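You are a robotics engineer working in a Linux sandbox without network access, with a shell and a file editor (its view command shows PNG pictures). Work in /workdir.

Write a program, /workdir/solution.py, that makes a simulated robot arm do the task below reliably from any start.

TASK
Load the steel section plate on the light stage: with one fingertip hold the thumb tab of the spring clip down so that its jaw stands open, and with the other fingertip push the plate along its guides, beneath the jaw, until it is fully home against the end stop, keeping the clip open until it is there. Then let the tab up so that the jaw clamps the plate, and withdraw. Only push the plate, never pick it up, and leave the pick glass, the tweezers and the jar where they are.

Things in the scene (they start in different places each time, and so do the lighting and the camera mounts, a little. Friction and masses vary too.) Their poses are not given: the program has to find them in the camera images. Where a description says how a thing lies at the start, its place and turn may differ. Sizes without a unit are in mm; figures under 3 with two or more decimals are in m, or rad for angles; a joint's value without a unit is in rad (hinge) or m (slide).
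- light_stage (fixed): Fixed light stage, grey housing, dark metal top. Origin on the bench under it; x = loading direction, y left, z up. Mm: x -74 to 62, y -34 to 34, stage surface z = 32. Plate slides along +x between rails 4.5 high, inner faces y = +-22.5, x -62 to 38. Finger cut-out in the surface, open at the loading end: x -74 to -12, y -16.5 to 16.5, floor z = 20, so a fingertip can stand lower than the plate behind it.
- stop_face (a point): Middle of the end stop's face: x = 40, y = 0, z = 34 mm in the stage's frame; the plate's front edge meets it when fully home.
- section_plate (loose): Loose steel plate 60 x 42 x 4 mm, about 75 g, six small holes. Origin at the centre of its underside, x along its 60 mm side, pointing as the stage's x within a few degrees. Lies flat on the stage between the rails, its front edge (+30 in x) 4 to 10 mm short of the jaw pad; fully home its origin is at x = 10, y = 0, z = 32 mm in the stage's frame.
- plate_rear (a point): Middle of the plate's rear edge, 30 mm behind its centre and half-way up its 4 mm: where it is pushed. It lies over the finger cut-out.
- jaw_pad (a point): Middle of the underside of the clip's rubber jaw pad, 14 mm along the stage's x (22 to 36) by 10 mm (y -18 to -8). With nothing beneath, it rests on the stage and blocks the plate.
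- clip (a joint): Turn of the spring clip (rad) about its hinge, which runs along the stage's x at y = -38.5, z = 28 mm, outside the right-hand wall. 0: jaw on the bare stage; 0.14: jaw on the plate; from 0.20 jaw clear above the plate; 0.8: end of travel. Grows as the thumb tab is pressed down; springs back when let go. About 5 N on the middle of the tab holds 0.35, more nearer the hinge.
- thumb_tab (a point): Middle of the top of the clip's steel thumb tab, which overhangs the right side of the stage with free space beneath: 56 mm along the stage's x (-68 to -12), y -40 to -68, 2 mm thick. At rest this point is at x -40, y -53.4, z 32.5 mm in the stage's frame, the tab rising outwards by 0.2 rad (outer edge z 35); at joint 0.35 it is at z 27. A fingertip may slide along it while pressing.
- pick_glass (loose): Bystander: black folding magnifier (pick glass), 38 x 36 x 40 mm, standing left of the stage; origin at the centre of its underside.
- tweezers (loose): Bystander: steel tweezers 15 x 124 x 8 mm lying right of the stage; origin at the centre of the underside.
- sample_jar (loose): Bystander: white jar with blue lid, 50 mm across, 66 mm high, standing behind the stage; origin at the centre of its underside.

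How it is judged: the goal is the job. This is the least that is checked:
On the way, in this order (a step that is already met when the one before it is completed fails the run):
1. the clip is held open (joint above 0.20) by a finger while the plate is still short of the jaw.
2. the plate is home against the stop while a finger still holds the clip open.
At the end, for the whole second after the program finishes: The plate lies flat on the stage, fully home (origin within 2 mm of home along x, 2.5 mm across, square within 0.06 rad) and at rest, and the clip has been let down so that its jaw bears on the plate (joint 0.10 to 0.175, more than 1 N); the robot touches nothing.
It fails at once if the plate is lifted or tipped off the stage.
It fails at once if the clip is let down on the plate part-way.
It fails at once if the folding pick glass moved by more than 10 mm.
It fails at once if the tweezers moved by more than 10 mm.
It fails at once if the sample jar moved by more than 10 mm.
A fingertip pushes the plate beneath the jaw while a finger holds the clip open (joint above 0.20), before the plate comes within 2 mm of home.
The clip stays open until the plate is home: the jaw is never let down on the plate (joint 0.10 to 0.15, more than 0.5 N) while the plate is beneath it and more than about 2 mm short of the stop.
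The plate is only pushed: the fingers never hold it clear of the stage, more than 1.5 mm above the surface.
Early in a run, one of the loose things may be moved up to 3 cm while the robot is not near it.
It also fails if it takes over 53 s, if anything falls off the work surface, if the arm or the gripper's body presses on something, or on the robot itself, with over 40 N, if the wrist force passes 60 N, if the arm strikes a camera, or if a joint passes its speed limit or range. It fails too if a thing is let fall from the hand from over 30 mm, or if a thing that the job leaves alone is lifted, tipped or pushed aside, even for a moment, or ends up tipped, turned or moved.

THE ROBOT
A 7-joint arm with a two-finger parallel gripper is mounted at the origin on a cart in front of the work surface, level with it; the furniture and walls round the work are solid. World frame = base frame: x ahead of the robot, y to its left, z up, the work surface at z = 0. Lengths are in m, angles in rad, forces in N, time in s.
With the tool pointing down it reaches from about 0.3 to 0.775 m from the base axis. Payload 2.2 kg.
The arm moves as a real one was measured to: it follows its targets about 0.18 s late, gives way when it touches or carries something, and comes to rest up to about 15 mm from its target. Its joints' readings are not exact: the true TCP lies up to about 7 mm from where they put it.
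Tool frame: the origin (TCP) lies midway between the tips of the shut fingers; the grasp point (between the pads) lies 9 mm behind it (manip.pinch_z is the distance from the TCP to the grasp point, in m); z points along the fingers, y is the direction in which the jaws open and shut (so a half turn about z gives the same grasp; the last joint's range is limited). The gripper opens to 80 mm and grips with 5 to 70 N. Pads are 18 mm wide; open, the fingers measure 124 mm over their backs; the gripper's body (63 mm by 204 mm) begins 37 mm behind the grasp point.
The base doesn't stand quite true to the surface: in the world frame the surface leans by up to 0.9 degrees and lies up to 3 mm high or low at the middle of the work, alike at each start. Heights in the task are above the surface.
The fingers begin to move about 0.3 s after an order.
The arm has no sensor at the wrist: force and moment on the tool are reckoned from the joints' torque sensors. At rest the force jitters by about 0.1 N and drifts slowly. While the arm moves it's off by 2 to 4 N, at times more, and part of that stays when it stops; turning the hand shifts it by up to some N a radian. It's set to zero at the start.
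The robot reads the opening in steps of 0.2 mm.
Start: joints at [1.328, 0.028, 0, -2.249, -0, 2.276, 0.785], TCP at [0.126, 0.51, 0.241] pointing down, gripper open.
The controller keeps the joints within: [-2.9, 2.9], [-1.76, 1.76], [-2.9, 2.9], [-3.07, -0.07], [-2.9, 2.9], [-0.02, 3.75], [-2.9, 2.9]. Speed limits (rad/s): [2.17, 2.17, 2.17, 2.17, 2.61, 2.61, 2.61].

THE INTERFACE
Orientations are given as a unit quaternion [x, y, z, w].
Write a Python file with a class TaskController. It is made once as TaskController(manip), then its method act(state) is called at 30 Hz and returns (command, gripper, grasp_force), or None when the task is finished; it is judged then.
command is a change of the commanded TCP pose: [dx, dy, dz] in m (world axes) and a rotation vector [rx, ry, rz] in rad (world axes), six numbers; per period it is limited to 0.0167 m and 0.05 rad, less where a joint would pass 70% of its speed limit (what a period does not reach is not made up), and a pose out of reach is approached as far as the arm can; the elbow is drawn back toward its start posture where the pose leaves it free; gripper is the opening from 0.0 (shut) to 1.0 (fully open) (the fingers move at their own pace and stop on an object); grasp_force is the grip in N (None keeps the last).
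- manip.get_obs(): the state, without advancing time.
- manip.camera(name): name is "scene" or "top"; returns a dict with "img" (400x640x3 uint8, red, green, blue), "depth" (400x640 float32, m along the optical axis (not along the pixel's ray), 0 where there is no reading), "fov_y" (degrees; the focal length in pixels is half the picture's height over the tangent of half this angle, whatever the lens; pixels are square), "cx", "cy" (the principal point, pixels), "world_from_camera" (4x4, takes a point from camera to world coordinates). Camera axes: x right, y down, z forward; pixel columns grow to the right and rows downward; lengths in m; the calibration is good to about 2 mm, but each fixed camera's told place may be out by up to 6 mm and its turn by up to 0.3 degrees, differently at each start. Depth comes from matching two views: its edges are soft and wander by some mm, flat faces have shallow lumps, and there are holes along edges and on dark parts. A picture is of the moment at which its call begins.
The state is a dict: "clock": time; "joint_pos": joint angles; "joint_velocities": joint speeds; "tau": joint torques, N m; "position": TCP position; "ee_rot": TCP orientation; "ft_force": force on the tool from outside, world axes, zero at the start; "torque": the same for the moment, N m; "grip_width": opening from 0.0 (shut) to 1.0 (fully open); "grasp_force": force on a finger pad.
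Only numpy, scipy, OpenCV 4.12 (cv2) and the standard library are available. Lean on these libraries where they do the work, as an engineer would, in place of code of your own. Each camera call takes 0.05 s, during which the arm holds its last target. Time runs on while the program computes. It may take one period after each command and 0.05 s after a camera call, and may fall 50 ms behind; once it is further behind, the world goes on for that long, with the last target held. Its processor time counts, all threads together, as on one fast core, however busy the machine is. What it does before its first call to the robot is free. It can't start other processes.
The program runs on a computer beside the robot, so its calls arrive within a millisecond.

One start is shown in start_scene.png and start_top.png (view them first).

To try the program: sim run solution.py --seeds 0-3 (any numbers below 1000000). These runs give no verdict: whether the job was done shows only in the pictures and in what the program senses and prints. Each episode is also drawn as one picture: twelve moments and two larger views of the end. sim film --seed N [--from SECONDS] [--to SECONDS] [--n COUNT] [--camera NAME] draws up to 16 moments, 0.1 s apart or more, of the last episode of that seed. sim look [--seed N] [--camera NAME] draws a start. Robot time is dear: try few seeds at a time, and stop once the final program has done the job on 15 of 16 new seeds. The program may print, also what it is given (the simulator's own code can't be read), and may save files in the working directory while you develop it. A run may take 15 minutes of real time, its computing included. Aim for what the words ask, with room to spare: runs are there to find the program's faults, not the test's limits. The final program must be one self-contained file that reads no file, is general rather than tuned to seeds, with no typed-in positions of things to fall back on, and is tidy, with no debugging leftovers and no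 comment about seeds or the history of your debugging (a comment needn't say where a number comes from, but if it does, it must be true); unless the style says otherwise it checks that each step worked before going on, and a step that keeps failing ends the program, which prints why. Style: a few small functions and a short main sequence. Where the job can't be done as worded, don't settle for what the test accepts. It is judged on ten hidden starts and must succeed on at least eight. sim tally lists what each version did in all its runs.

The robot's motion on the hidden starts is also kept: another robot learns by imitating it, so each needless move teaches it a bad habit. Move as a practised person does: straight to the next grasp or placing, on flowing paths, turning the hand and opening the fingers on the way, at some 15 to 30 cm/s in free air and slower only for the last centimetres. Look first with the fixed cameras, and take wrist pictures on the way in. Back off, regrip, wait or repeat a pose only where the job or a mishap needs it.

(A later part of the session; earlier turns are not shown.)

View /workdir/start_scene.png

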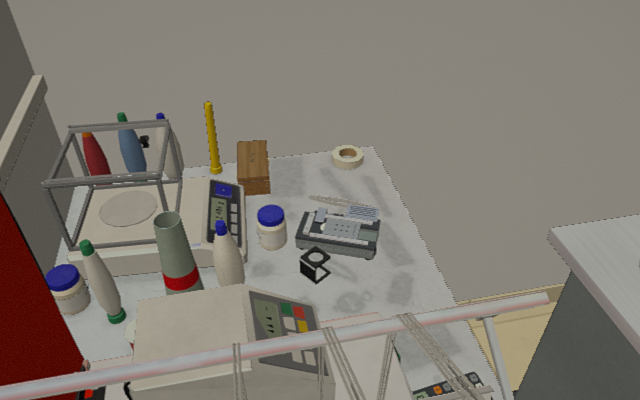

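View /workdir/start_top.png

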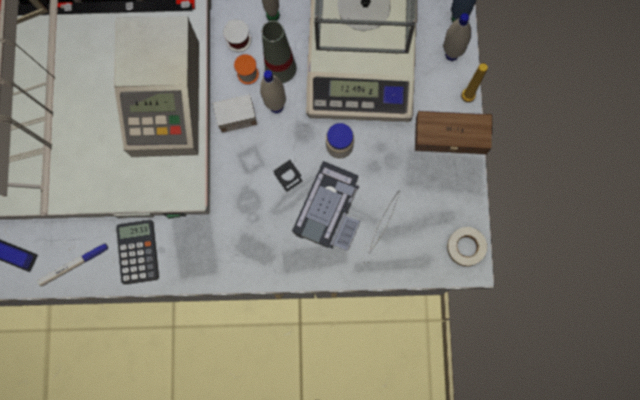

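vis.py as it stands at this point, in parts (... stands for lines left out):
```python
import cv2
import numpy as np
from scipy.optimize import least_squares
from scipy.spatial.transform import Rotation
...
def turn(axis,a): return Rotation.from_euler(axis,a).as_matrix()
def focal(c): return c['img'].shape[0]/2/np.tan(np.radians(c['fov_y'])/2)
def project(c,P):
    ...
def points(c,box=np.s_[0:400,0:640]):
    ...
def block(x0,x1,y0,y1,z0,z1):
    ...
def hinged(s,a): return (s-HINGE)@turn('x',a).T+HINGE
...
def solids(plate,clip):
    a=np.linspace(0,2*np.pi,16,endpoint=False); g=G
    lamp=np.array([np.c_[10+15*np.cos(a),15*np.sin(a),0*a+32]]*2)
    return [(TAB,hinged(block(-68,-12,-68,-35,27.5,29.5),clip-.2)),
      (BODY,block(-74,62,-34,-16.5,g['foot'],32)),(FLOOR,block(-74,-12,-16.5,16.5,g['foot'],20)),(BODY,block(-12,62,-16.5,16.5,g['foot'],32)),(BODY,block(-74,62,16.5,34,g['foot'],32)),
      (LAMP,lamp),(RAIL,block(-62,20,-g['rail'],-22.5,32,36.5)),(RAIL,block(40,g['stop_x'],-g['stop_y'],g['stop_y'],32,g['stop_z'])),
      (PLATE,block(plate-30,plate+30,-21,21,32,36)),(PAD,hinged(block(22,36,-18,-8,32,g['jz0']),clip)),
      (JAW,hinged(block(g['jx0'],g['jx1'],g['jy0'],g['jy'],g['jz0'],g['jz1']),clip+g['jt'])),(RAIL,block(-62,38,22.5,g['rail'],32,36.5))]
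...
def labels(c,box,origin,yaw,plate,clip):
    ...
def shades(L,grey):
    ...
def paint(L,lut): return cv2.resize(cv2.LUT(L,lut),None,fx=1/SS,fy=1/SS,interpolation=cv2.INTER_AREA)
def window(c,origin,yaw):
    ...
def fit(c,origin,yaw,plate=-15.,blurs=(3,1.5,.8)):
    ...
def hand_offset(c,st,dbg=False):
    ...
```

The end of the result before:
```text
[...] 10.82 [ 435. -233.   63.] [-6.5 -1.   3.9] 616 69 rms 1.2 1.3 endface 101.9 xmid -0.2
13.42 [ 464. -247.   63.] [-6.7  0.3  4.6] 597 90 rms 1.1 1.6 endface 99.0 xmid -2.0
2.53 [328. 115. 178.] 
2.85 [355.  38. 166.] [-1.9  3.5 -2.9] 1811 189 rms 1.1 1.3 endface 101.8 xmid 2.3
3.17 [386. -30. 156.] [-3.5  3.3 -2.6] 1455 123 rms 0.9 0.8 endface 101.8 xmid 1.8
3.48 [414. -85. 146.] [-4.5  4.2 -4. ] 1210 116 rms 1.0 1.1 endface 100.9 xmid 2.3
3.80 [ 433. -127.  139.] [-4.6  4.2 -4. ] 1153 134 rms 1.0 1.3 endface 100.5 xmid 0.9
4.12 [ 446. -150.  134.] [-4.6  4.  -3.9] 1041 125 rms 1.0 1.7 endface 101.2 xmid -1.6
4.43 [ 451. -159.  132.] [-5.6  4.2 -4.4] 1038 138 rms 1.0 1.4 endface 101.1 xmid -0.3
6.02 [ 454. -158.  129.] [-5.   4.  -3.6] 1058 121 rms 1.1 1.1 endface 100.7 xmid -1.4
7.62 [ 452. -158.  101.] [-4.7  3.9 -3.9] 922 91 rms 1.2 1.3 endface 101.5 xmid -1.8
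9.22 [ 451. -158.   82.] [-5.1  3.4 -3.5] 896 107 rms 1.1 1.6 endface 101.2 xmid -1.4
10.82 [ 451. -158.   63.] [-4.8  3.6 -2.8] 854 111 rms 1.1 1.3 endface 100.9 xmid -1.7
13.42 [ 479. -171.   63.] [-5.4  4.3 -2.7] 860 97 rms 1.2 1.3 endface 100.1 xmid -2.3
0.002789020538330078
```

```bash
cd /workdir; cp vis.py ex2.py; sed -n '3,7p' util.py >> ex2.py; sed -n '4,23p' per.py >> ex2.py; cat >> ex2.py <<'E'
import pickle,time
Rot=Rotation
class TaskController:
    def __init__(s, manip):
        s.m=manip; s.g=None; s.log=[]; s.pics=[]; s.grip=1.; s.trim=np.zeros(3); s.hist=[]; s.gain=np.zeros((3,3)); s.off=np.zeros(3); s.offs=[]; s.ph=''
    def act(s, st):
        if s.g is None:
            s.p=st['position'].copy(); s.R=Rot.from_quat(st['ee_rot']); s.g=s.main(); s.st=st
        dt=st['clock']-s.st['clock']; s.st=st
        r=next(s.g,None)
        if r is None:
            pickle.dump((s.log,s.pics,s.stage),open('/workdir/data/f_%d.pkl'%(s.stage[0][1]*-1000),'wb')); return None
        p,R=r
        if s.offs: s.off+=(np.mean(s.offs[-5:],0)-s.off)*min(1,dt*4)
        p=p-s.off
        s.hist.append(np.r_[s.m.get_obs()['clock'],p]); H=np.array(s.hist[-30:])
        past=np.array([np.interp(st['clock']-.22,H[:,0],H[:,i]) for i in(1,2,3)])
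        s.trim=np.clip(s.trim+s.gain@(past-st['position'])*dt,-.015,.015)
        d=p+s.trim-s.p; d*=min(1,.016/max(1e-9,np.linalg.norm(d)))
        c=np.r_[d,(R*s.R.inv()).as_rotvec()]; s.p,s.R=s.p+d,R
        s.log.append(dict(st,cmd=s.p,cmdR=R.as_quat(),ref=r[0],off=s.off.copy(),ph=s.ph))
        return c,s.grip,40.
    def snap(s):
        o=s.m.get_obs(); c=s.m.camera('scene'); s.pics.append((s.ph,o,c)); return o,c
    def line(s,a,b,v,pics=0):
        T=np.linalg.norm(np.subtract(b,a))/v if np.any(np.subtract(b,a)) else v
        t0=tl=s.st['clock']; u=0
        while u<1:
            u=min(1,(s.st['clock']+1/30-t0)/T)
            if pics and s.st['clock']-tl>pics: tl=s.st['clock']; s.snap()
            yield s.W(np.add(a,u*np.subtract(b,a))),s.Rg
    def main(s):
        _,c=s.snap()
        _,x,y,yaw=coarse(c); o,yaw,pl,cc,_=fit(c,np.array([x,y,0])*MM,yaw); s.stage=(o,yaw,pl); print(s.stage,cc)
        s.W=W=lambda a:o+Rz(yaw)@np.array(a)/1000
        s.Rg=Rg=Rot.from_euler('z',yaw)*Rot.from_euler('x',np.pi); R0=s.R; w=(Rg*R0.inv()).as_rotvec()
        s.grip=50/80; x0=pl-30-9-6
        yield s.p,s.R
        P0=s.p; P3=W([x0,-30,42]); P2=P3+[0,0,.16]; P1=P0+(P2-P0)*.5
        u=np.linspace(0,1,300)[:,None]; B=(1-u)**3*P0+3*u*(1-u)**2*P1+3*u*u*(1-u)*P2+u**3*P3
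        S=np.r_[0,np.cumsum(np.linalg.norm(np.diff(B,axis=0),axis=1))]; L=S[-1]
        a=0; v=0; tl=t=s.st['clock']; s.ph='go'
        while a<L:
            dt=max(1/30,s.st['clock']-t); t=s.st['clock']
            v=min(v+.6*dt,.29,.025+2.2*(L-a)); a=min(L,a+v*dt)
            if L-a<.06: s.gain=np.eye(3)*2.5
            if L-a<.14 and t-tl>.25:
                tl=t; st,c=s.snap(); d=hand_offset(c,st)
                if d is not None: s.offs.append(d)
            k=min(1,a/(L*.85)); k=k*k*(3-2*k)
            yield np.array([np.interp(a,S,B[:,i]) for i in range(3)]),Rot.from_rotvec(w*k)*R0
        s.ph='press'; A=[x0,-30,25]
        yield from s.line([x0,-30,42],A,25,.2)
        yield from s.line(A,A,.7,.2)
        s.ph='push'; ex=Rz(yaw)[:,0]; s.gain=(np.eye(3)-np.outer(ex,ex))*2.5
        B=[-29+9,-30,25]; f0=s.st['ft_force']
        for r in s.line(A,B,20,.3):
            yield r
            if (f0-s.st['ft_force'])@ex>22: break
        B=(r[0]-o)@Rz(yaw)*1000
        yield from s.line(B,B,.7,.3)
        s.ph='back'; C=[-36,-30,25]
        yield from s.line(B,C,30); yield from s.line(C,C,.4)
        s.ph='up'; D=[-38,-30,45]; E=[-70,-30,130]
        yield from s.line(C,D,30,.2); yield from s.line(D,E,120); yield from s.line(E,E,.5); s.snap()
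E
sim run ex2.py --seeds 0; cat > v8.py <<'E'
from vis import *
import sys,pickle
np.set_printoptions(precision=1,suppress=True,linewidth=200,floatmode='fixed',sign=' ')
log,pics,(o,yaw,pl)=pickle.load(open(sys.argv[1],'rb')); R=turn('z',yaw)
for l in log[::2]:
    if l['ref'][2]>.12: continue
    S=lambda p:(p-o)@R*1e3
    e=(Rotation.from_quat(l['ee_rot'])*Rotation.from_quat(l['cmdR']).inv()).as_rotvec()@R
    print('%.2f %5s'%(l['clock'],l['ph']),'ref',S(l['ref']),'tip',S(l['position']+l['off']),'cmd',S(l['cmd']+l['off']),'F',l['ft_force']@R,np.degrees(e),'%.1f'%(l['grip_width']*80))
t=[]
for n,st,c in [p for p in pics if p[0]!='go'][:30]:
    u,v=project(c,o+[0,0,.04])
    im=cv2.resize(cv2.getRectSubPix(c['img'],(100,70),(float(u),float(v))),None,fx=3.5,fy=3.5,interpolation=cv2.INTER_CUBIC)[:,:,::-1].copy()
    cv2.putText(im,'%.2f %s'%(st['clock'],n),(5,15),0,.5,(0,0,255)); t.append(im)
t+=[t[0]*0]*(-len(t)%5)
cv2.imwrite('a.png',np.vstack([np.hstack(t[i:i+5]) for i in range(0,len(t),5)]))
E
python3 v8.py data/f_*.pkl
```

```text
seed 0: ran (12.67 s, 0.16 s of it while the program computed)
  peaks (forces smoothed over 0.04 s; joint_speed as a share of its limit): {'wrist_N': 18.67, 'joint_speed': 0.47}
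  printed:
    (array([ 4.96619235e-01, -2.36856393e-01, -2.31168081e-04]), np.float64(-0.4229607977390602), np.float64(-12.6313146643785)) 0.8617986078258183
seed 0 drawn, picture: /workdir/pics/film_13_0.png
1 run
3.19    go ref [-82.8  -6.0 113.6] tip [-135.4   35.2  157.2] cmd [-82.8  -6.0 113.6] F [ 8.2 -7.0  0.2] [ 1.1 -0.2 -1.0] 50.0
3.26    go ref [-76.0 -12.5 104.3] tip [-123.6   25.5  149.9] cmd [-76.0 -12.5 104.3] F [ 8.1 -5.5 -0.2] [ 1.6 -0.3 -1.5] 50.0
3.38    go ref [-67.4 -20.7  88.8] tip [-103.5    5.9  134.1] cmd [-63.0 -23.2  84.8] F [ 9.9 -8.0 -0.2] [ 1.3 -0.4 -1.9] 50.0
3.44    go ref [-64.3 -23.6  81.3] tip [-95.2  -2.8 124.5] cmd [-57.6 -27.2  75.0] F [ 7.3 -8.2  0.7] [ 0.8 -0.3 -1.8] 50.0
3.51    go ref [-62.1 -25.7  74.6] tip [-86.7  -9.5 114.2] cmd [-53.6 -29.9  66.7] F [ 8.7 -6.4 -0.5] [ 0.5 -0.3 -1.7] 50.0
3.62    go ref [-59.7 -28.1  64.3] tip [-73.9 -19.3  94.4] cmd [-48.9 -33.1  53.9] F [10.3 -9.3 -1.4] [ 0.0 -0.1 -1.5] 50.0
3.69    go ref [-58.9 -28.8  59.6] tip [-69.3 -23.5  83.7] cmd [-47.1 -34.1  48.2] F [ 8.1 -7.7 -1.5] [-0.4  0.2 -1.3] 50.0
3.76    go ref [-58.4 -29.3  55.6] tip [-65.6 -26.1  74.0] cmd [-46.0 -34.7  43.8] F [ 8.9 -7.3 -0.4] [-0.6  0.4 -1.2] 50.0
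3.83    go ref [-58.0 -29.6  52.1] tip [-62.5 -27.9  65.2] cmd [-45.3 -34.8  40.9] F [ 9.5 -7.5 -0.9] [-0.7  0.5 -1.1] 50.0
3.94    go ref [-57.7 -29.9  46.9] tip [-59.1 -30.1  52.9] cmd [-45.0 -34.8  37.0] F [ 7.4 -7.5 -1.3] [-0.9  0.7 -0.9] 50.0
4.01    go ref [-57.7 -30.0  44.6] tip [-57.8 -30.8  48.3] cmd [-45.0 -34.6  35.6] F [ 8.0 -6.6 -0.4] [-0.9  0.8 -0.9] 50.0
4.08    go ref [-57.6 -30.0  42.6] tip [-56.7 -30.9  45.1] cmd [-45.3 -34.4  34.8] F [ 7.9 -6.4 -0.8] [-0.9  0.8 -0.9] 50.0
4.19 press ref [-57.6 -30.0  41.2] tip [-55.5 -30.4  41.6] cmd [-46.0 -34.1  34.8] F [ 8.2 -6.5 -1.1] [-0.7  0.8 -0.9] 50.0
4.26 press ref [-57.6 -30.0  39.5] tip [-55.2 -30.1  40.7] cmd [-46.5 -34.1  33.7] F [10.8 -7.0 -0.7] [-0.6  0.7 -1.0] 50.0
4.33 press ref [-57.6 -30.0  37.8] tip [-55.1 -29.7  40.2] cmd [-47.0 -34.1  32.4] F [ 9.0 -7.2 -1.7] [-0.5  0.7 -1.0] 50.0
4.39 press ref [-57.6 -30.0  36.2] tip [-54.9 -29.3  39.9] cmd [-47.5 -34.2  31.1] F [ 8.6 -8.0 -2.4] [-0.3  0.6 -1.1] 50.0
4.51 press ref [-57.6 -30.0  33.3] tip [-54.8 -29.1  39.2] cmd [-48.4 -34.4  28.2] F [ 8.6 -8.1  1.0] [-0.1  0.5 -1.2] 50.0
4.58 press ref [-57.6 -30.0  31.6] tip [-54.8 -29.0  38.8] cmd [-48.9 -34.6  26.3] F [ 7.9 -8.5  1.4] [ 0.0  0.5 -1.3] 50.0
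4.69 press ref [-57.6 -30.0  28.7] tip [-54.7 -29.3  37.6] cmd [-49.8 -34.8  22.5] F [ 7.2 -7.9  2.0] [ 0.2  0.4 -1.4] 50.0
4.76 press ref [-57.6 -30.0  27.0] tip [-54.8 -29.5  36.6] cmd [-50.2 -34.9  20.2] F [ 8.3 -8.1  1.3] [ 0.3  0.3 -1.4] 50.0
4.83 press ref [-57.6 -30.0  25.3] tip [-54.8 -29.6  35.3] cmd [-50.7 -34.9  17.8] F [ 8.1 -8.0  2.1] [ 0.3  0.3 -1.4] 50.0
4.94 press ref [-57.6 -30.0  25.0] tip [-54.9 -29.7  32.5] cmd [-51.5 -35.0  16.2] F [ 6.3 -6.6  3.8] [ 0.3  0.1 -1.2] 50.0
5.01 press ref [-57.6 -30.0  25.0] tip [-54.9 -29.7  31.5] cmd [-52.0 -35.1  15.4] F [ 6.1 -7.8  4.0] [ 0.4  0.1 -1.2] 50.0
5.08 press ref [-57.6 -30.0  25.0] tip [-54.9 -29.6  30.8] cmd [-52.5 -35.1  14.5] F [ 7.2 -8.1  5.6] [ 0.4  0.1 -1.1] 50.0
5.14 press ref [-57.6 -30.0  25.0] tip [-55.0 -29.6  30.1] cmd [-52.9 -35.2  13.6] F [ 6.8 -8.1  5.2] [ 0.4  0.0 -1.0] 50.0
5.26 press ref [-57.6 -30.0  25.0] tip [-55.1 -29.4  29.1] cmd [-53.7 -35.4  12.4] F [ 6.6 -8.4  7.2] [ 0.5  0.0 -0.7] 50.0
5.33 press ref [-57.6 -30.0  25.0] tip [-55.1 -29.3  28.7] cmd [-54.1 -35.5  11.7] F [ 6.3 -7.3  5.8] [ 0.6  0.0 -0.6] 50.0
5.44 press ref [-57.6 -30.0  25.0] tip [-55.2 -29.2  27.9] cmd [-54.8 -35.7  10.8] F [ 6.7 -7.8  7.6] [ 0.6  0.0 -0.4] 50.0
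5.51 press ref [-57.6 -30.0  25.0] tip [-55.2 -29.1  27.6] cmd [-55.2 -35.9  10.4] F [ 6.5 -7.2  6.9] [ 0.7  0.0 -0.3] 50.0
5.58 press ref [-57.6 -30.0  25.0] tip [-55.2 -29.0  27.2] cmd [-55.6 -36.0  10.0] F [ 6.7 -6.8  7.2] [ 0.7  0.0 -0.2] 50.0
5.69  push ref [-57.0 -30.0  25.0] tip [-55.2 -29.1  26.7] cmd [-55.5 -36.3  10.0] F [ 6.6 -7.4  7.0] [ 0.7  0.0  0.1] 50.0
5.76  push ref [-55.6 -30.0  25.0] tip [-55.1 -29.2  26.5] cmd [-54.1 -36.4  10.0] F [ 7.0 -6.4  7.2] [ 0.7 -0.0  0.2] 50.0
5.83  push ref [-54.3 -30.0  25.0] tip [-55.0 -29.4  26.3] cmd [-52.8 -36.5  10.0] F [ 6.5 -6.2  6.7] [ 0.7 -0.0  0.2] 50.0
5.89  push ref [-53.0 -30.0  25.0] tip [-55.0 -29.6  26.2] cmd [-51.5 -36.6  10.0] F [ 7.4 -5.9  6.7] [ 0.7 -0.0  0.3] 50.0
5.96  push ref [-51.6 -30.0  25.0] tip [-54.9 -29.8  26.1] cmd [-50.1 -36.6  10.0] F [ 7.7 -6.5  6.6] [ 0.7 -0.0  0.3] 50.0
6.03  push ref [-50.3 -30.0  25.0] tip [-54.8 -29.9  26.0] cmd [-48.8 -36.7  10.0] F [ 7.0 -5.7  6.6] [ 0.6 -0.0  0.3] 50.0
6.14  push ref [-48.0 -30.0  25.0] tip [-54.8 -30.0  25.8] cmd [-46.5 -36.7  10.0] F [ 7.2 -5.4  6.0] [ 0.6 -0.0  0.3] 50.0
6.21  push ref [-46.6 -30.0  25.0] tip [-54.7 -30.1  25.7] cmd [-45.1 -36.6  10.0] F [ 7.5 -5.5  6.0] [ 0.6 -0.0  0.3] 50.0
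6.28  push ref [-45.3 -30.0  25.0] tip [-54.7 -30.0  25.7] cmd [-43.8 -36.6  10.0] F [ 6.9 -5.5  5.6] [ 0.5  0.0  0.3] 50.0
6.34  push ref [-44.0 -30.0  25.0] tip [-54.5 -30.1  25.7] cmd [-42.5 -36.6  10.0] F [ 6.6 -5.1  5.4] [ 0.5  0.0  0.3] 50.0
6.46  push ref [-41.6 -30.0  25.0] tip [-54.1 -30.7  25.7] cmd [-40.1 -36.5  10.0] F [ 6.1 -5.7  5.8] [ 0.5  0.0  0.3] 50.0
6.53  push ref [-40.3 -30.0  25.0] tip [-53.7 -31.0  25.7] cmd [-38.8 -36.3  10.0] F [ 5.6 -6.5  5.5] [ 0.4  0.0  0.3] 50.0
6.59  push ref [-39.0 -30.0  25.0] tip [-53.1 -31.5  25.5] cmd [-37.5 -36.1  10.0] F [ 4.8 -6.2  5.8] [ 0.4  0.0  0.2] 50.0
6.66  push ref [-37.6 -30.0  25.0] tip [-52.3 -31.9  25.2] cmd [-36.1 -35.8  10.0] F [ 4.3 -5.7  5.7] [ 0.3  0.0  0.2] 50.0
6.78  push ref [-35.3 -30.0  25.0] tip [-50.8 -32.6  24.4] cmd [-33.8 -35.0  10.1] F [-1.2 -5.1 13.3] [ 0.2 -0.0  0.2] 50.0
6.84  push ref [-34.0 -30.0  25.0] tip [-50.8 -32.6  24.4] cmd [-32.5 -34.6  10.2] F [ 0.3 -6.5  6.3] [ 0.3  0.1  0.2] 50.0
6.91  push ref [-32.6 -30.0  25.0] tip [-50.7 -32.6  24.4] cmd [-31.1 -34.2  10.3] F [-1.1 -6.6  8.0] [ 0.2  0.1  0.3] 50.0
6.97  push ref [-31.3 -30.0  25.0] tip [-50.6 -32.6  24.4] cmd [-29.8 -33.7  10.4] F [-1.0 -6.9  6.9] [ 0.2  0.2  0.3] 50.0
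7.09  push ref [-29.0 -30.0  25.0] tip [-48.8 -33.0  24.4] cmd [-27.5 -32.9  10.6] F [-2.6 -7.7 10.4] [ 0.2  0.2  0.2] 50.0
7.16  push ref [-27.6 -30.0  25.0] tip [-47.9 -33.2  24.5] cmd [-26.1 -32.3  10.7] F [ 1.6 -8.5  5.6] [ 0.2  0.2  0.2] 50.0
7.22  push ref [-26.3 -30.0  25.0] tip [-47.0 -33.3  24.5] cmd [-24.8 -31.8  10.7] F [-0.3 -7.3  6.9] [ 0.1  0.3  0.2] 50.0
7.29  push ref [-25.0 -30.0  25.0] tip [-45.5 -33.4  24.6] cmd [-23.5 -31.2  10.8] F [ 3.6 -9.4  3.0] [ 0.1  0.2  0.2] 50.0
7.41  push ref [-22.6 -30.0  25.0] tip [-43.2 -33.5  24.6] cmd [-21.1 -30.2  10.9] F [  4.5 -10.2   3.0] [ 0.1  0.3  0.1] 50.0
7.47  push ref [-21.3 -30.0  25.0] tip [-42.2 -33.5  24.6] cmd [-19.8 -29.7  11.0] F [  4.4 -10.5   3.1] [ 0.0  0.3  0.2] 50.0
7.54  push ref [-20.0 -30.0  25.0] tip [-40.4 -33.3  24.6] cmd [-18.5 -29.1  11.1] F [ 2.4 -9.2  6.3] [ 0.0  0.3  0.1] 50.0
7.61  push ref [-20.0 -30.0  25.0] tip [-39.7 -33.3  24.6] cmd [-18.5 -28.5  11.2] F [ 3.9 -8.7  3.0] [-0.0  0.4  0.1] 50.0
7.67  push ref [-20.0 -30.0  25.0] tip [-37.9 -33.1  24.6] cmd [-18.5 -28.0  11.2] F [ -4.9 -10.8  16.0] [-0.0  0.3  0.1] 50.0
7.74  push ref [-20.0 -30.0  25.0] tip [-37.3 -33.0  24.6] cmd [-18.5 -27.5  11.3] F [ 3.0 -8.4  4.1] [-0.1  0.4  0.1] 50.0
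7.81  push ref [-20.0 -30.0  25.0] tip [-37.0 -32.9  24.6] cmd [-18.5 -27.0  11.3] F [ 0.8 -9.1  7.8] [-0.1  0.4  0.1] 50.0
7.88  push ref [-20.0 -30.0  25.0] tip [-37.0 -32.9  24.6] cmd [-18.5 -26.5  11.4] F [ 0.7 -8.9  8.4] [-0.1  0.5  0.1] 50.0
7.99  push ref [-20.0 -30.0  25.0] tip [-37.0 -32.9  24.6] cmd [-18.5 -25.7  11.5] F [-0.5 -9.5 11.5] [-0.1  0.5  0.1] 50.0
8.06  push ref [-20.0 -30.0  25.0] tip [-37.0 -32.9  24.6] cmd [-18.5 -25.2  11.6] F [-0.4 -9.2 11.6] [-0.1  0.6  0.1] 50.0
8.12  push ref [-20.0 -30.0  25.0] tip [-37.0 -32.9  24.6] cmd [-18.5 -24.7  11.7] F [-0.9 -9.4 12.1] [-0.1  0.6  0.1] 50.0
8.19  push ref [-20.0 -30.0  25.0] tip [-37.0 -32.9  24.6] cmd [-18.5 -24.2  11.8] F [ -0.7 -10.0  11.9] [-0.2  0.6  0.2] 50.0
8.31  push ref [-20.0 -30.0  25.0] tip [-36.9 -32.9  24.6] cmd [-18.5 -23.4  11.9] F [ -1.4 -10.6  12.6] [-0.2  0.6  0.2] 50.0
8.38  back ref [-22.0 -30.0  25.0] tip [-37.0 -32.9  24.6] cmd [-20.5 -22.9  12.0] F [ -1.2 -11.0  12.4] [-0.2  0.7  0.2] 50.0
8.44  back ref [-24.0 -30.0  25.0] tip [-36.9 -32.8  24.6] cmd [-22.5 -22.4  12.0] F [ -1.6 -11.3  12.8] [-0.2  0.7  0.2] 50.0
8.51  back ref [-26.0 -30.0  25.0] tip [-36.9 -32.8  24.6] cmd [-24.5 -22.0  12.1] F [ -1.3 -11.2  12.8] [-0.2  0.7  0.2] 50.0
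8.57  back ref [-28.0 -30.0  25.0] tip [-36.9 -32.8  24.6] cmd [-26.5 -21.5  12.1] F [ -1.5 -11.5  13.1] [-0.3  0.7  0.2] 50.0
8.64  back ref [-30.0 -30.0  25.0] tip [-37.0 -32.8  24.6] cmd [-28.5 -21.0  12.2] F [ -1.7 -11.8  13.2] [-0.3  0.7  0.2] 50.0
8.71  back ref [-32.0 -30.0  25.0] tip [-37.0 -32.8  24.6] cmd [-30.5 -20.6  12.3] F [ -1.6 -11.9  13.3] [-0.3  0.7  0.2] 50.0
8.78  back ref [-34.0 -30.0  25.0] tip [-37.0 -32.8  24.6] cmd [-32.5 -20.1  12.3] F [  0.0 -12.0  12.5] [-0.3  0.7  0.2] 50.0
8.84  back ref [-36.0 -30.0  25.0] tip [-37.1 -32.8  24.6] cmd [-34.5 -19.6  12.4] F [  1.1 -12.2  11.8] [-0.3  0.7  0.1] 50.0
8.91  back ref [-36.0 -30.0  25.0] tip [-37.1 -32.7  24.6] cmd [-34.5 -19.2  12.5] F [  2.4 -12.6  11.1] [-0.3  0.7  0.1] 50.0
8.97  back ref [-36.0 -30.0  25.0] tip [-37.2 -32.7  24.6] cmd [-34.5 -18.7  12.5] F [  2.9 -13.3  10.9] [-0.3  0.7  0.1] 50.0
9.04  back ref [-36.0 -30.0  25.0] tip [-37.2 -32.7  24.6] cmd [-34.5 -18.3  12.6] F [  2.6 -13.6  10.7] [-0.3  0.7  0.1] 50.0
9.11  back ref [-36.0 -30.0  25.0] tip [-37.2 -32.7  24.6] cmd [-34.5 -17.8  12.7] F [  2.6 -14.1  10.6] [-0.3  0.7  0.1] 50.0
9.18  back ref [-36.0 -30.0  25.0] tip [-37.1 -32.7  24.6] cmd [-34.5 -17.4  12.7] F [  2.6 -14.1  10.8] [-0.4  0.7  0.1] 50.0
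9.24  back ref [-36.0 -30.0  25.0] tip [-37.2 -32.7  24.7] cmd [-34.5 -16.9  12.8] F [  2.4 -14.4  10.9] [-0.4  0.7  0.1] 50.0
9.31    up ref [-36.1 -30.0  26.0] tip [-37.2 -32.7  24.7] cmd [-34.6 -16.5  13.8] F [  2.7 -14.8  11.1] [-0.4  0.7  0.1] 50.0
9.38    up ref [-36.3 -30.0  28.0] tip [-37.2 -32.7  24.7] cmd [-34.8 -16.0  15.9] F [  2.9 -14.5  10.9] [-0.4  0.7  0.1] 50.0
9.44    up ref [-36.5 -30.0  30.0] tip [-37.1 -32.6  24.7] cmd [-35.0 -15.6  17.9] F [  2.9 -15.0   9.3] [-0.5  0.8  0.1] 50.0
9.51    up ref [-36.7 -30.0  32.0] tip [-37.1 -32.6  24.8] cmd [-35.2 -15.2  20.0] F [  4.1 -15.2   7.3] [-0.5  0.8  0.1] 50.0
9.62    up ref [-37.0 -30.0  35.4] tip [-37.1 -32.6  24.8] cmd [-35.5 -14.4  24.4] F [  4.2 -15.8   6.5] [-0.6  0.8 -0.0] 50.0
9.69    up ref [-37.2 -30.0  37.4] tip [-37.0 -32.2  25.0] cmd [-35.7 -14.0  27.3] F [  7.7 -15.4   2.2] [-0.6  0.7 -0.0] 50.0
9.81    up ref [-37.6 -30.0  40.9] tip [-36.0 -29.6  26.1] cmd [-36.1 -14.0  33.0] F [  7.8 -15.8   3.3] [-0.5  0.6 -0.1] 50.2
9.88    up ref [-37.8 -30.0  42.9] tip [-35.2 -28.6  27.3] cmd [-36.3 -14.2  36.5] F [  6.7 -15.2   3.5] [-0.5  0.4 -0.2] 50.2
9.94    up ref [-38.0 -30.0  44.9] tip [-34.4 -27.8  29.2] cmd [-36.5 -14.5  40.0] F [  6.8 -14.5   3.8] [-0.5  0.3 -0.2] 50.0
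10.06    up ref [-39.4 -30.0  48.7] tip [-32.4 -24.1  34.5] cmd [-37.9 -15.9  46.0] F [ 8.1 -9.6 -0.2] [-0.3 -0.2 -0.1] 50.0
10.12    up ref [-42.2 -30.0  56.2] tip [-32.4 -23.9  35.3] cmd [-40.7 -16.9  54.9] F [ 10.5 -11.7  -5.6] [-0.4 -0.2  0.0] 50.0
10.19    up ref [-45.0 -30.0  63.7] tip [-32.4 -23.9  35.7] cmd [-43.5 -17.9  63.9] F [ 10.4 -10.8  -4.8] [-0.4 -0.2  0.0] 50.0
10.26    up ref [-47.9 -30.0  71.2] tip [-32.9 -23.6  37.8] cmd [-46.4 -18.9  72.8] F [ 9.7 -9.1 -2.4] [-0.4 -0.1  0.0] 50.0
10.32    up ref [-50.7 -30.0  78.7] tip [-33.5 -21.3  43.5] cmd [-49.2 -20.3  82.0] F [ 8.8 -7.0 -1.1] [-0.2 -0.1  0.2] 50.0
10.39    up ref [-53.5 -30.0  86.2] tip [-34.2 -18.8  52.2] cmd [-52.0 -22.1  91.1] F [ 8.0 -5.9 -3.9] [-0.0 -0.1  0.3] 50.0
10.46    up ref [-56.3 -30.0  93.7] tip [-35.4 -17.5  62.7] cmd [-54.8 -24.1  99.7] F [ 9.5 -5.5 -3.3] [ 0.1 -0.2  0.3] 50.0
10.53    up ref [-59.1 -30.0 101.2] tip [-37.2 -17.2  74.0] cmd [-57.6 -26.2 107.8] F [ 8.1 -8.7 -1.6] [ 0.2 -0.2  0.4] 50.0
10.59    up ref [-62.0 -30.0 108.6] tip [-39.5 -17.7  85.1] cmd [-60.4 -28.3 115.3] F [ 9.8 -6.2 -0.8] [ 0.3 -0.3  0.4] 50.0
10.66    up ref [-64.8 -30.0 116.1] tip [-42.3 -18.9  95.4] cmd [-63.3 -30.2 122.2] F [11.2 -7.7 -1.1] [ 0.4 -0.3  0.4] 50.0
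```

View /workdir/a.png

View /workdir/pics/film_13_0.png

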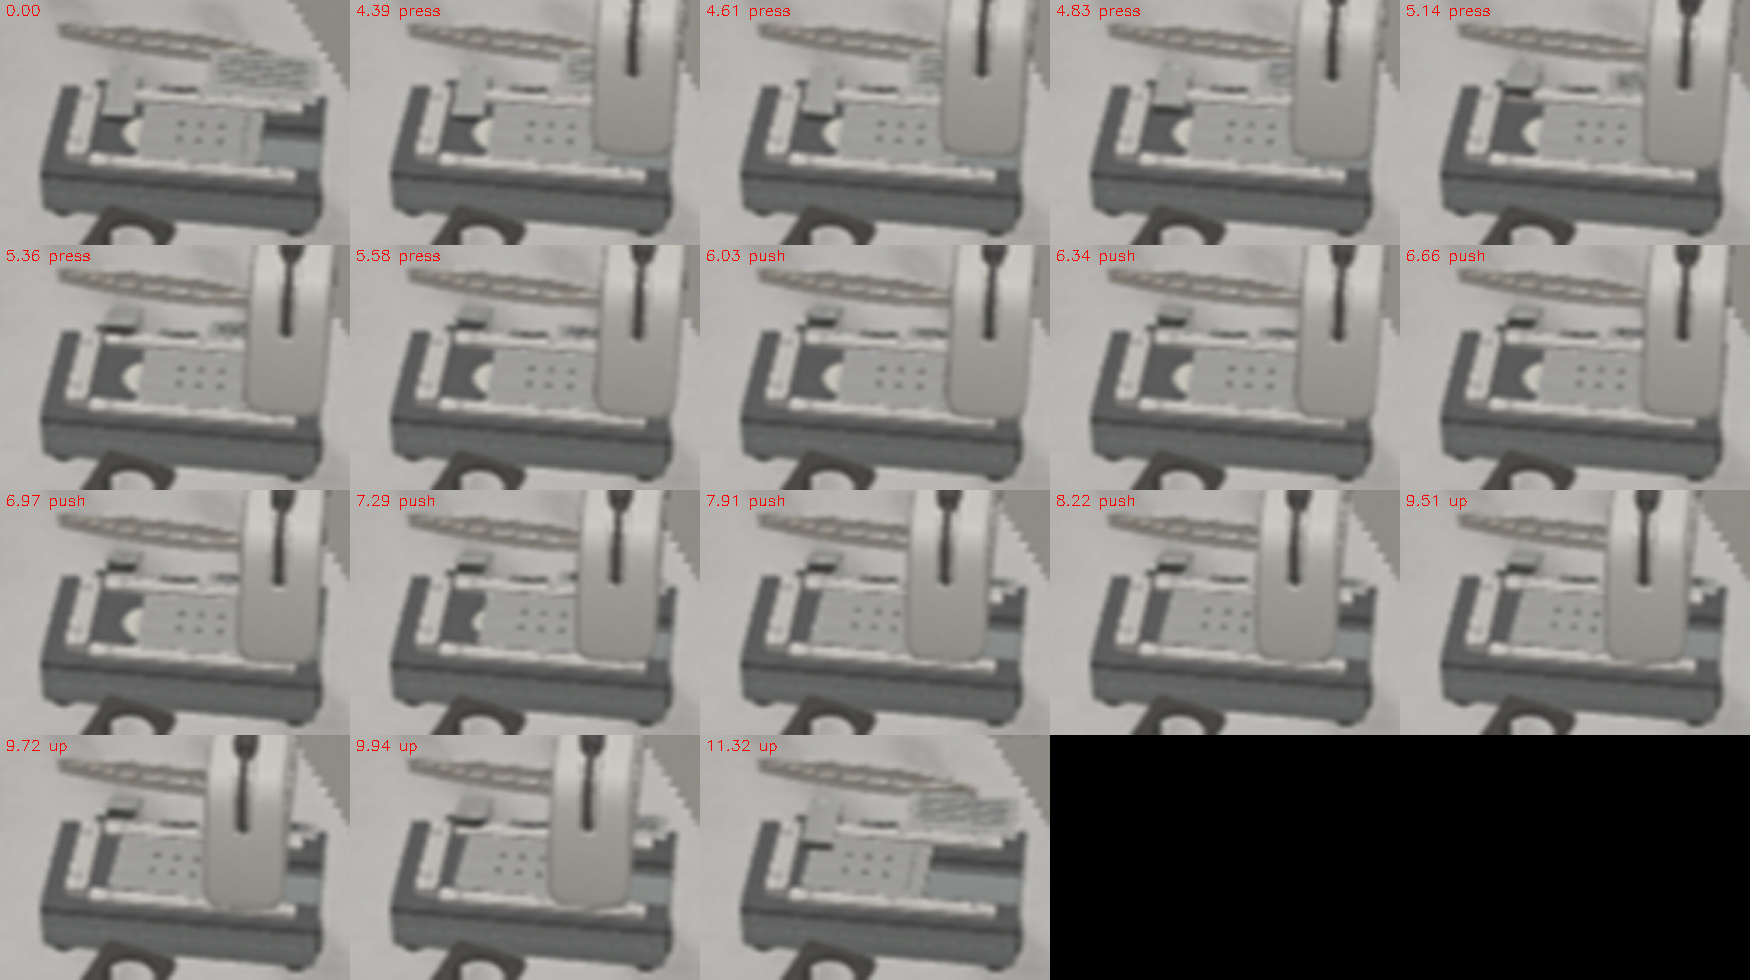

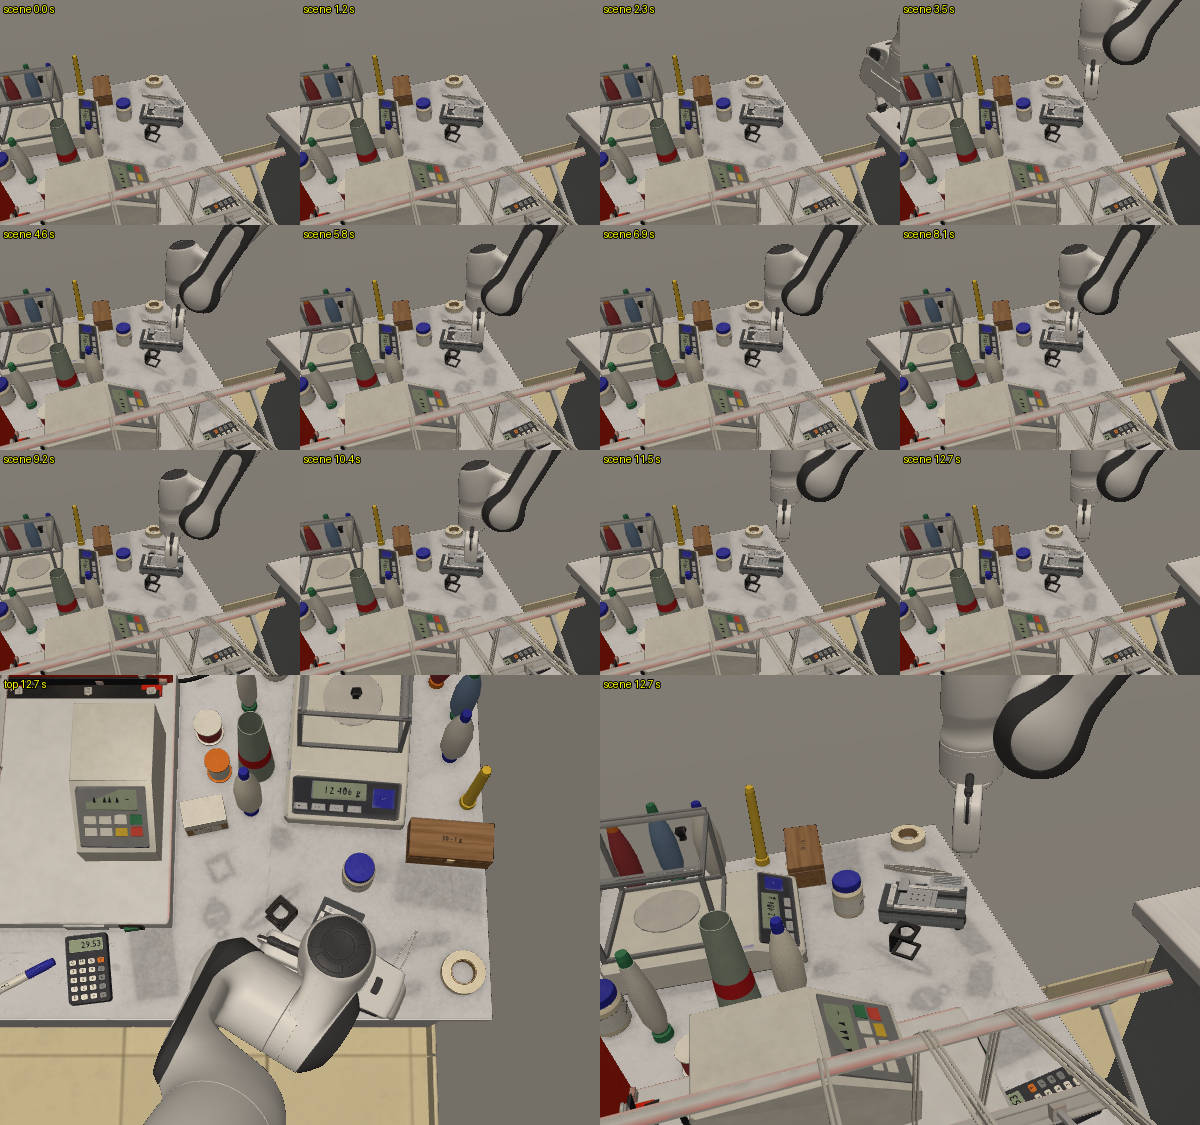

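```bash
cd /workdir; cat > v9.py <<'E'
from vis import *; import vis,pickle,glob
from scipy.optimize import minimize
log,pics,(o,yaw,pl)=pickle.load(open(glob.glob('data/f_*')[0],'rb')); R=turn('z',yaw)
c0=pics[0][2]; box=window(c0,o,yaw); gr=lambda c:cv2.cvtColor(c['img'][box],cv2.COLOR_RGB2GRAY).astype(np.float32)
G.update(jz0=38.5,jz1=41,jy0=-41)
L0=labels(c0,box,o,yaw,pl,0); lut=shades(L0,gr(c0)); print(lut[:18]); lut[2*PAD:2*PAD+2]=.6*lut[2*BODY]; base=gr(c0)-paint(L0,lut)
def region(*b):
    uv=project(c0,block(*b).reshape(-1,3)@R.T*MM+o)-[box[1].start,box[0].start]
    return cv2.fillConvexPoly(np.zeros(base.shape,np.uint8),cv2.convexHull(uv.astype(np.int32)),1)>0
mj=region(21,37,-42,0,34,60); mp=region(5,42,2,21,34,36)
t=[]
for n,st,c in pics:
    if n=='go': continue
    g=gr(c); f=lambda p,a,m:np.mean(cv2.GaussianBlur(g-base-paint(labels(c0,box,o,yaw,p,a),lut),(0,0),.7)[m]**2)**.5
    ps=np.arange(-20,13,.5); e=[f(p,.3,mp) for p in ps]; p=ps[np.argmin(e)]
    As=np.arange(0,.86,.025); e2=[f(p,a,mj) for a in As]; a=As[np.argmin(e2)]
    l=min(log,key=lambda l:abs(l['clock']-st['clock'])); tip=(st['position']+l['off']-o)@R*1e3
    print('%.2f'%st['clock'],np.round(tip,1),p,'%.1f'%min(e),'%.3f'%a,np.round(e2[::3]).astype(int))
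    u,v=(project(c0,R@[.029,-.02,.04]+o)-[box[1].start,box[0].start]).astype(int)
    z=lambda a:cv2.resize(cv2.getRectSubPix(a,(30,40),(float(u),float(v))),None,fx=6,fy=6,interpolation=cv2.INTER_CUBIC)
    t.append(np.vstack([z(g),z(paint(labels(c0,box,o,yaw,p,a),lut))]))
cv2.imwrite('a.png',np.vstack([np.hstack(t[:9]),np.hstack(t[9:18])]).clip(0,255).astype(np.uint8))
E
python3 v9.py
```

View /workdir/a.png

```text
[176.   0. 153.   0. 135.   0.  91.  95. 186.   0. 179. 132. 154. 163.
   0.  93. 158. 167.]
0.00 [-644.2  529.   242.3] -12.5 0.4 0.000 [ 0 13 22 27 31 35 37 40 41 40 37 34]
4.39 [-54.9 -29.3  39.9] -13.0 2.5 0.000 [ 3 14 23 28 32 36 39 42 43 42 39 36]
4.61 [-54.7 -29.1  38.6] -13.0 2.5 0.025 [ 6 11 22 28 32 35 38 41 42 41 38 35]
4.83 [-54.8 -29.6  35.3] -13.0 2.6 0.125 [21 11  8 19 27 31 35 37 39 38 34 31]
5.14 [-55.  -29.6  30.1] -13.0 2.6 0.400 [29 25 23 22 20 14 16 24 28 27 23 18]
5.36 [-55.1 -29.3  28.5] -13.0 2.7 0.175 [28 24 21 22 29 32 28 24 28 33 33 31]
5.58 [-55.2 -29.   27.2] -13.0 2.5 0.175 [29 25 22 23 30 37 37 32 28 31 33 34]
6.03 [-54.8 -29.9  26. ] -13.0 2.5 0.175 [30 26 23 24 31 37 40 36 29 28 31 33]
6.34 [-54.5 -30.1  25.7] -13.0 2.6 0.175 [30 26 23 24 31 38 40 36 30 28 30 33]
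6.66 [-52.3 -31.9  25.2] -13.0 2.6 0.175 [30 26 23 24 31 37 39 35 28 30 32 34]
6.97 [-50.6 -32.6  24.4] -13.0 2.6 0.175 [30 26 24 24 31 38 40 36 29 28 31 33]
7.29 [-45.5 -33.4  24.6] -9.0 3.4 0.175 [30 25 23 24 30 37 38 34 28 30 33 34]
7.91 [-37.  -32.9  24.6] 0.0 4.9 0.150 [28 26 25 26 31 37 38 34 27 28 31 33]
8.22 [-37.  -32.9  24.6] 0.0 4.7 0.150 [28 26 25 26 32 37 38 34 27 28 31 33]
9.51 [-37.1 -32.6  24.8] 0.0 4.5 0.150 [27 25 25 26 31 36 37 32 26 29 32 33]
9.72 [-36.7 -31.5  25.1] 0.5 4.6 0.150 [27 26 26 27 32 37 37 32 27 29 32 34]
9.94 [-34.4 -27.8  29.2] 2.5 4.9 0.475 [25 23 24 26 29 26 20 21 26 29 27 24]
11.32 [-64.3 -30.4 131.9] 4.0 4.8 0.100 [19  8 12 23 29 31 33 36 38 37 33 30]
```

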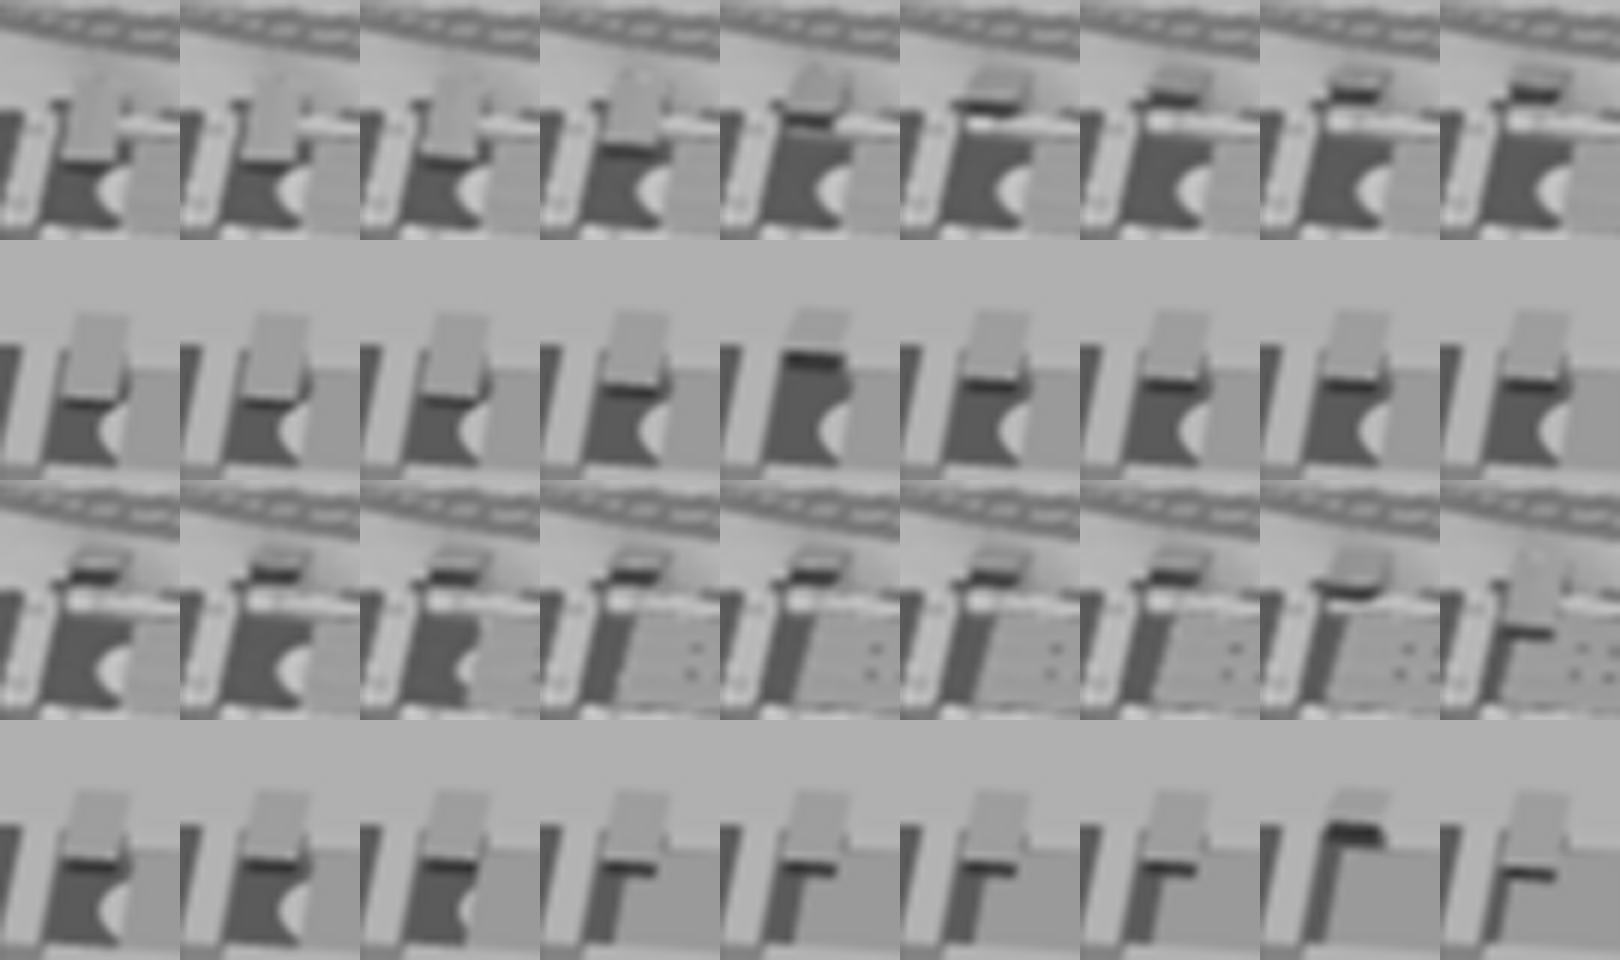

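```bash
cd /workdir; sed -i "s/block(-62,20,-g\['rail'\]/block(-62,38,-g['rail']/; s/hinged(block(22,36,-18,-8,32,g\['jz0'\]),clip)),/hinged(block(22,36,-18,-8,32,g['pz']),clip)),/; s/jt=0\.)/jt=0.,pz=35.)/" vis.py
cat > v10.py <<'E'
from vis import *; import vis,pickle,glob
log,pics,(o,yaw,pl)=pickle.load(open(glob.glob('data/f_*')[0],'rb')); R=turn('z',yaw)
c0=pics[0][2]; box=window(c0,o,yaw); gr=lambda c:cv2.cvtColor(c['img'][box],cv2.COLOR_RGB2GRAY).astype(np.float32)
def region(*b):
    uv=project(c0,block(*b).reshape(-1,3)@R.T*MM+o)-[box[1].start,box[0].start]
    return cv2.fillConvexPoly(np.zeros(gr(c0).shape,np.uint8),cv2.convexHull(uv.astype(np.int32)),1)>0
mj=region(21,37,-42,0,34,60)
P=[p for p in pics if p[0]!='go']; idx=[0,3,4,5,6,8,10,12,16,17]; pls=[-13]*7+[0,2.5,4]
keys=['jx0','jx1','jy','jz0','jz1','jy0']
lut=shades(labels(c0,box,o,yaw,pl,0),gr(c0)); lut[2*PAD:2*PAD+2]=.6*lut[2*BODY]; lut[2*JAW+1]=lut[2*JAW]
def f(x):
    G.update(zip(keys,x)); G['pz']=G['jz0']; A=np.r_[0,x[6:14]*.03,.14]
    return np.concatenate([cv2.GaussianBlur(gr(P[i][2])-paint(labels(c0,box,o,yaw,p,a),lut),(0,0),.6)[mj] for i,p,a in zip(idx,pls,A)])
x=np.r_[21,37,-5,38,40,-40,np.array([.12,.4,.52,.6,.66,.66,.66,.5])/.03]
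r=least_squares(f,x,lambda x:np.column_stack([(f(x+d)-f(x-d)) for d in np.eye(14)*.5]),loss='soft_l1',f_scale=10); f(r.x)
print(dict(zip(keys,r.x.round(1))),(r.x[6:]*.03).round(3),np.std(r.fun))
t=[]
for i,p,a in zip(idx,pls,np.r_[0,r.x[6:]*.03,.14]):
    u,v=(project(c0,R@[.029,-.02,.04]+o)-[box[1].start,box[0].start]).astype(int)
    z=lambda a:cv2.resize(cv2.getRectSubPix(a,(26,34),(float(u),float(v))),None,fx=7,fy=7,interpolation=cv2.INTER_CUBIC)
    t.append(np.vstack([z(gr(P[i][2])),z(paint(labels(c0,box,o,yaw,p,a),lut))]))
    print(i,[int(np.std(cv2.GaussianBlur(gr(P[i][2])-paint(labels(c0,box,o,yaw,p,a),lut),(0,0),.6)[mj])) for a in np.arange(0,.85,.05)])
cv2.imwrite('a.png',np.hstack(t).clip(0,255).astype(np.uint8))
E
python3 v10.py
```

View /workdir/a.png

```text
{'jx0': np.float64(11.7), 'jx1': np.float64(36.5), 'jy': np.float64(-22.4), 'jz0': np.float64(36.9), 'jz1': np.float64(90.7), 'jy0': np.float64(-5.7)} [0.154 0.429 0.532 0.606 0.642 0.64  0.63  0.498] 15.894108
0 [15, 18, 23, 27, 29, 31, 33, 34, 34, 34, 33, 33, 34, 35, 36, 35, 35]
3 [23, 20, 17, 15, 18, 23, 27, 29, 29, 29, 28, 28, 29, 30, 31, 30, 30]
4 [25, 25, 24, 23, 23, 24, 24, 21, 16, 15, 22, 29, 33, 34, 34, 33, 33]
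5 [26, 25, 25, 24, 24, 25, 29, 33, 33, 28, 19, 16, 24, 32, 35, 35, 35]
6 [26, 26, 25, 24, 24, 25, 29, 34, 36, 36, 30, 21, 16, 20, 26, 29, 32]
8 [27, 26, 25, 25, 24, 26, 30, 34, 37, 37, 33, 27, 20, 16, 20, 24, 28]
10 [27, 26, 26, 25, 25, 26, 30, 34, 37, 37, 33, 27, 19, 16, 20, 24, 28]
12 [27, 27, 27, 27, 27, 28, 30, 34, 36, 36, 32, 25, 18, 17, 22, 26, 30]
16 [26, 26, 26, 26, 27, 28, 29, 31, 28, 21, 16, 21, 29, 34, 35, 34, 34]
17 [22, 19, 15, 16, 21, 26, 29, 30, 30, 30, 30, 30, 31, 32, 32, 31, 31]
```

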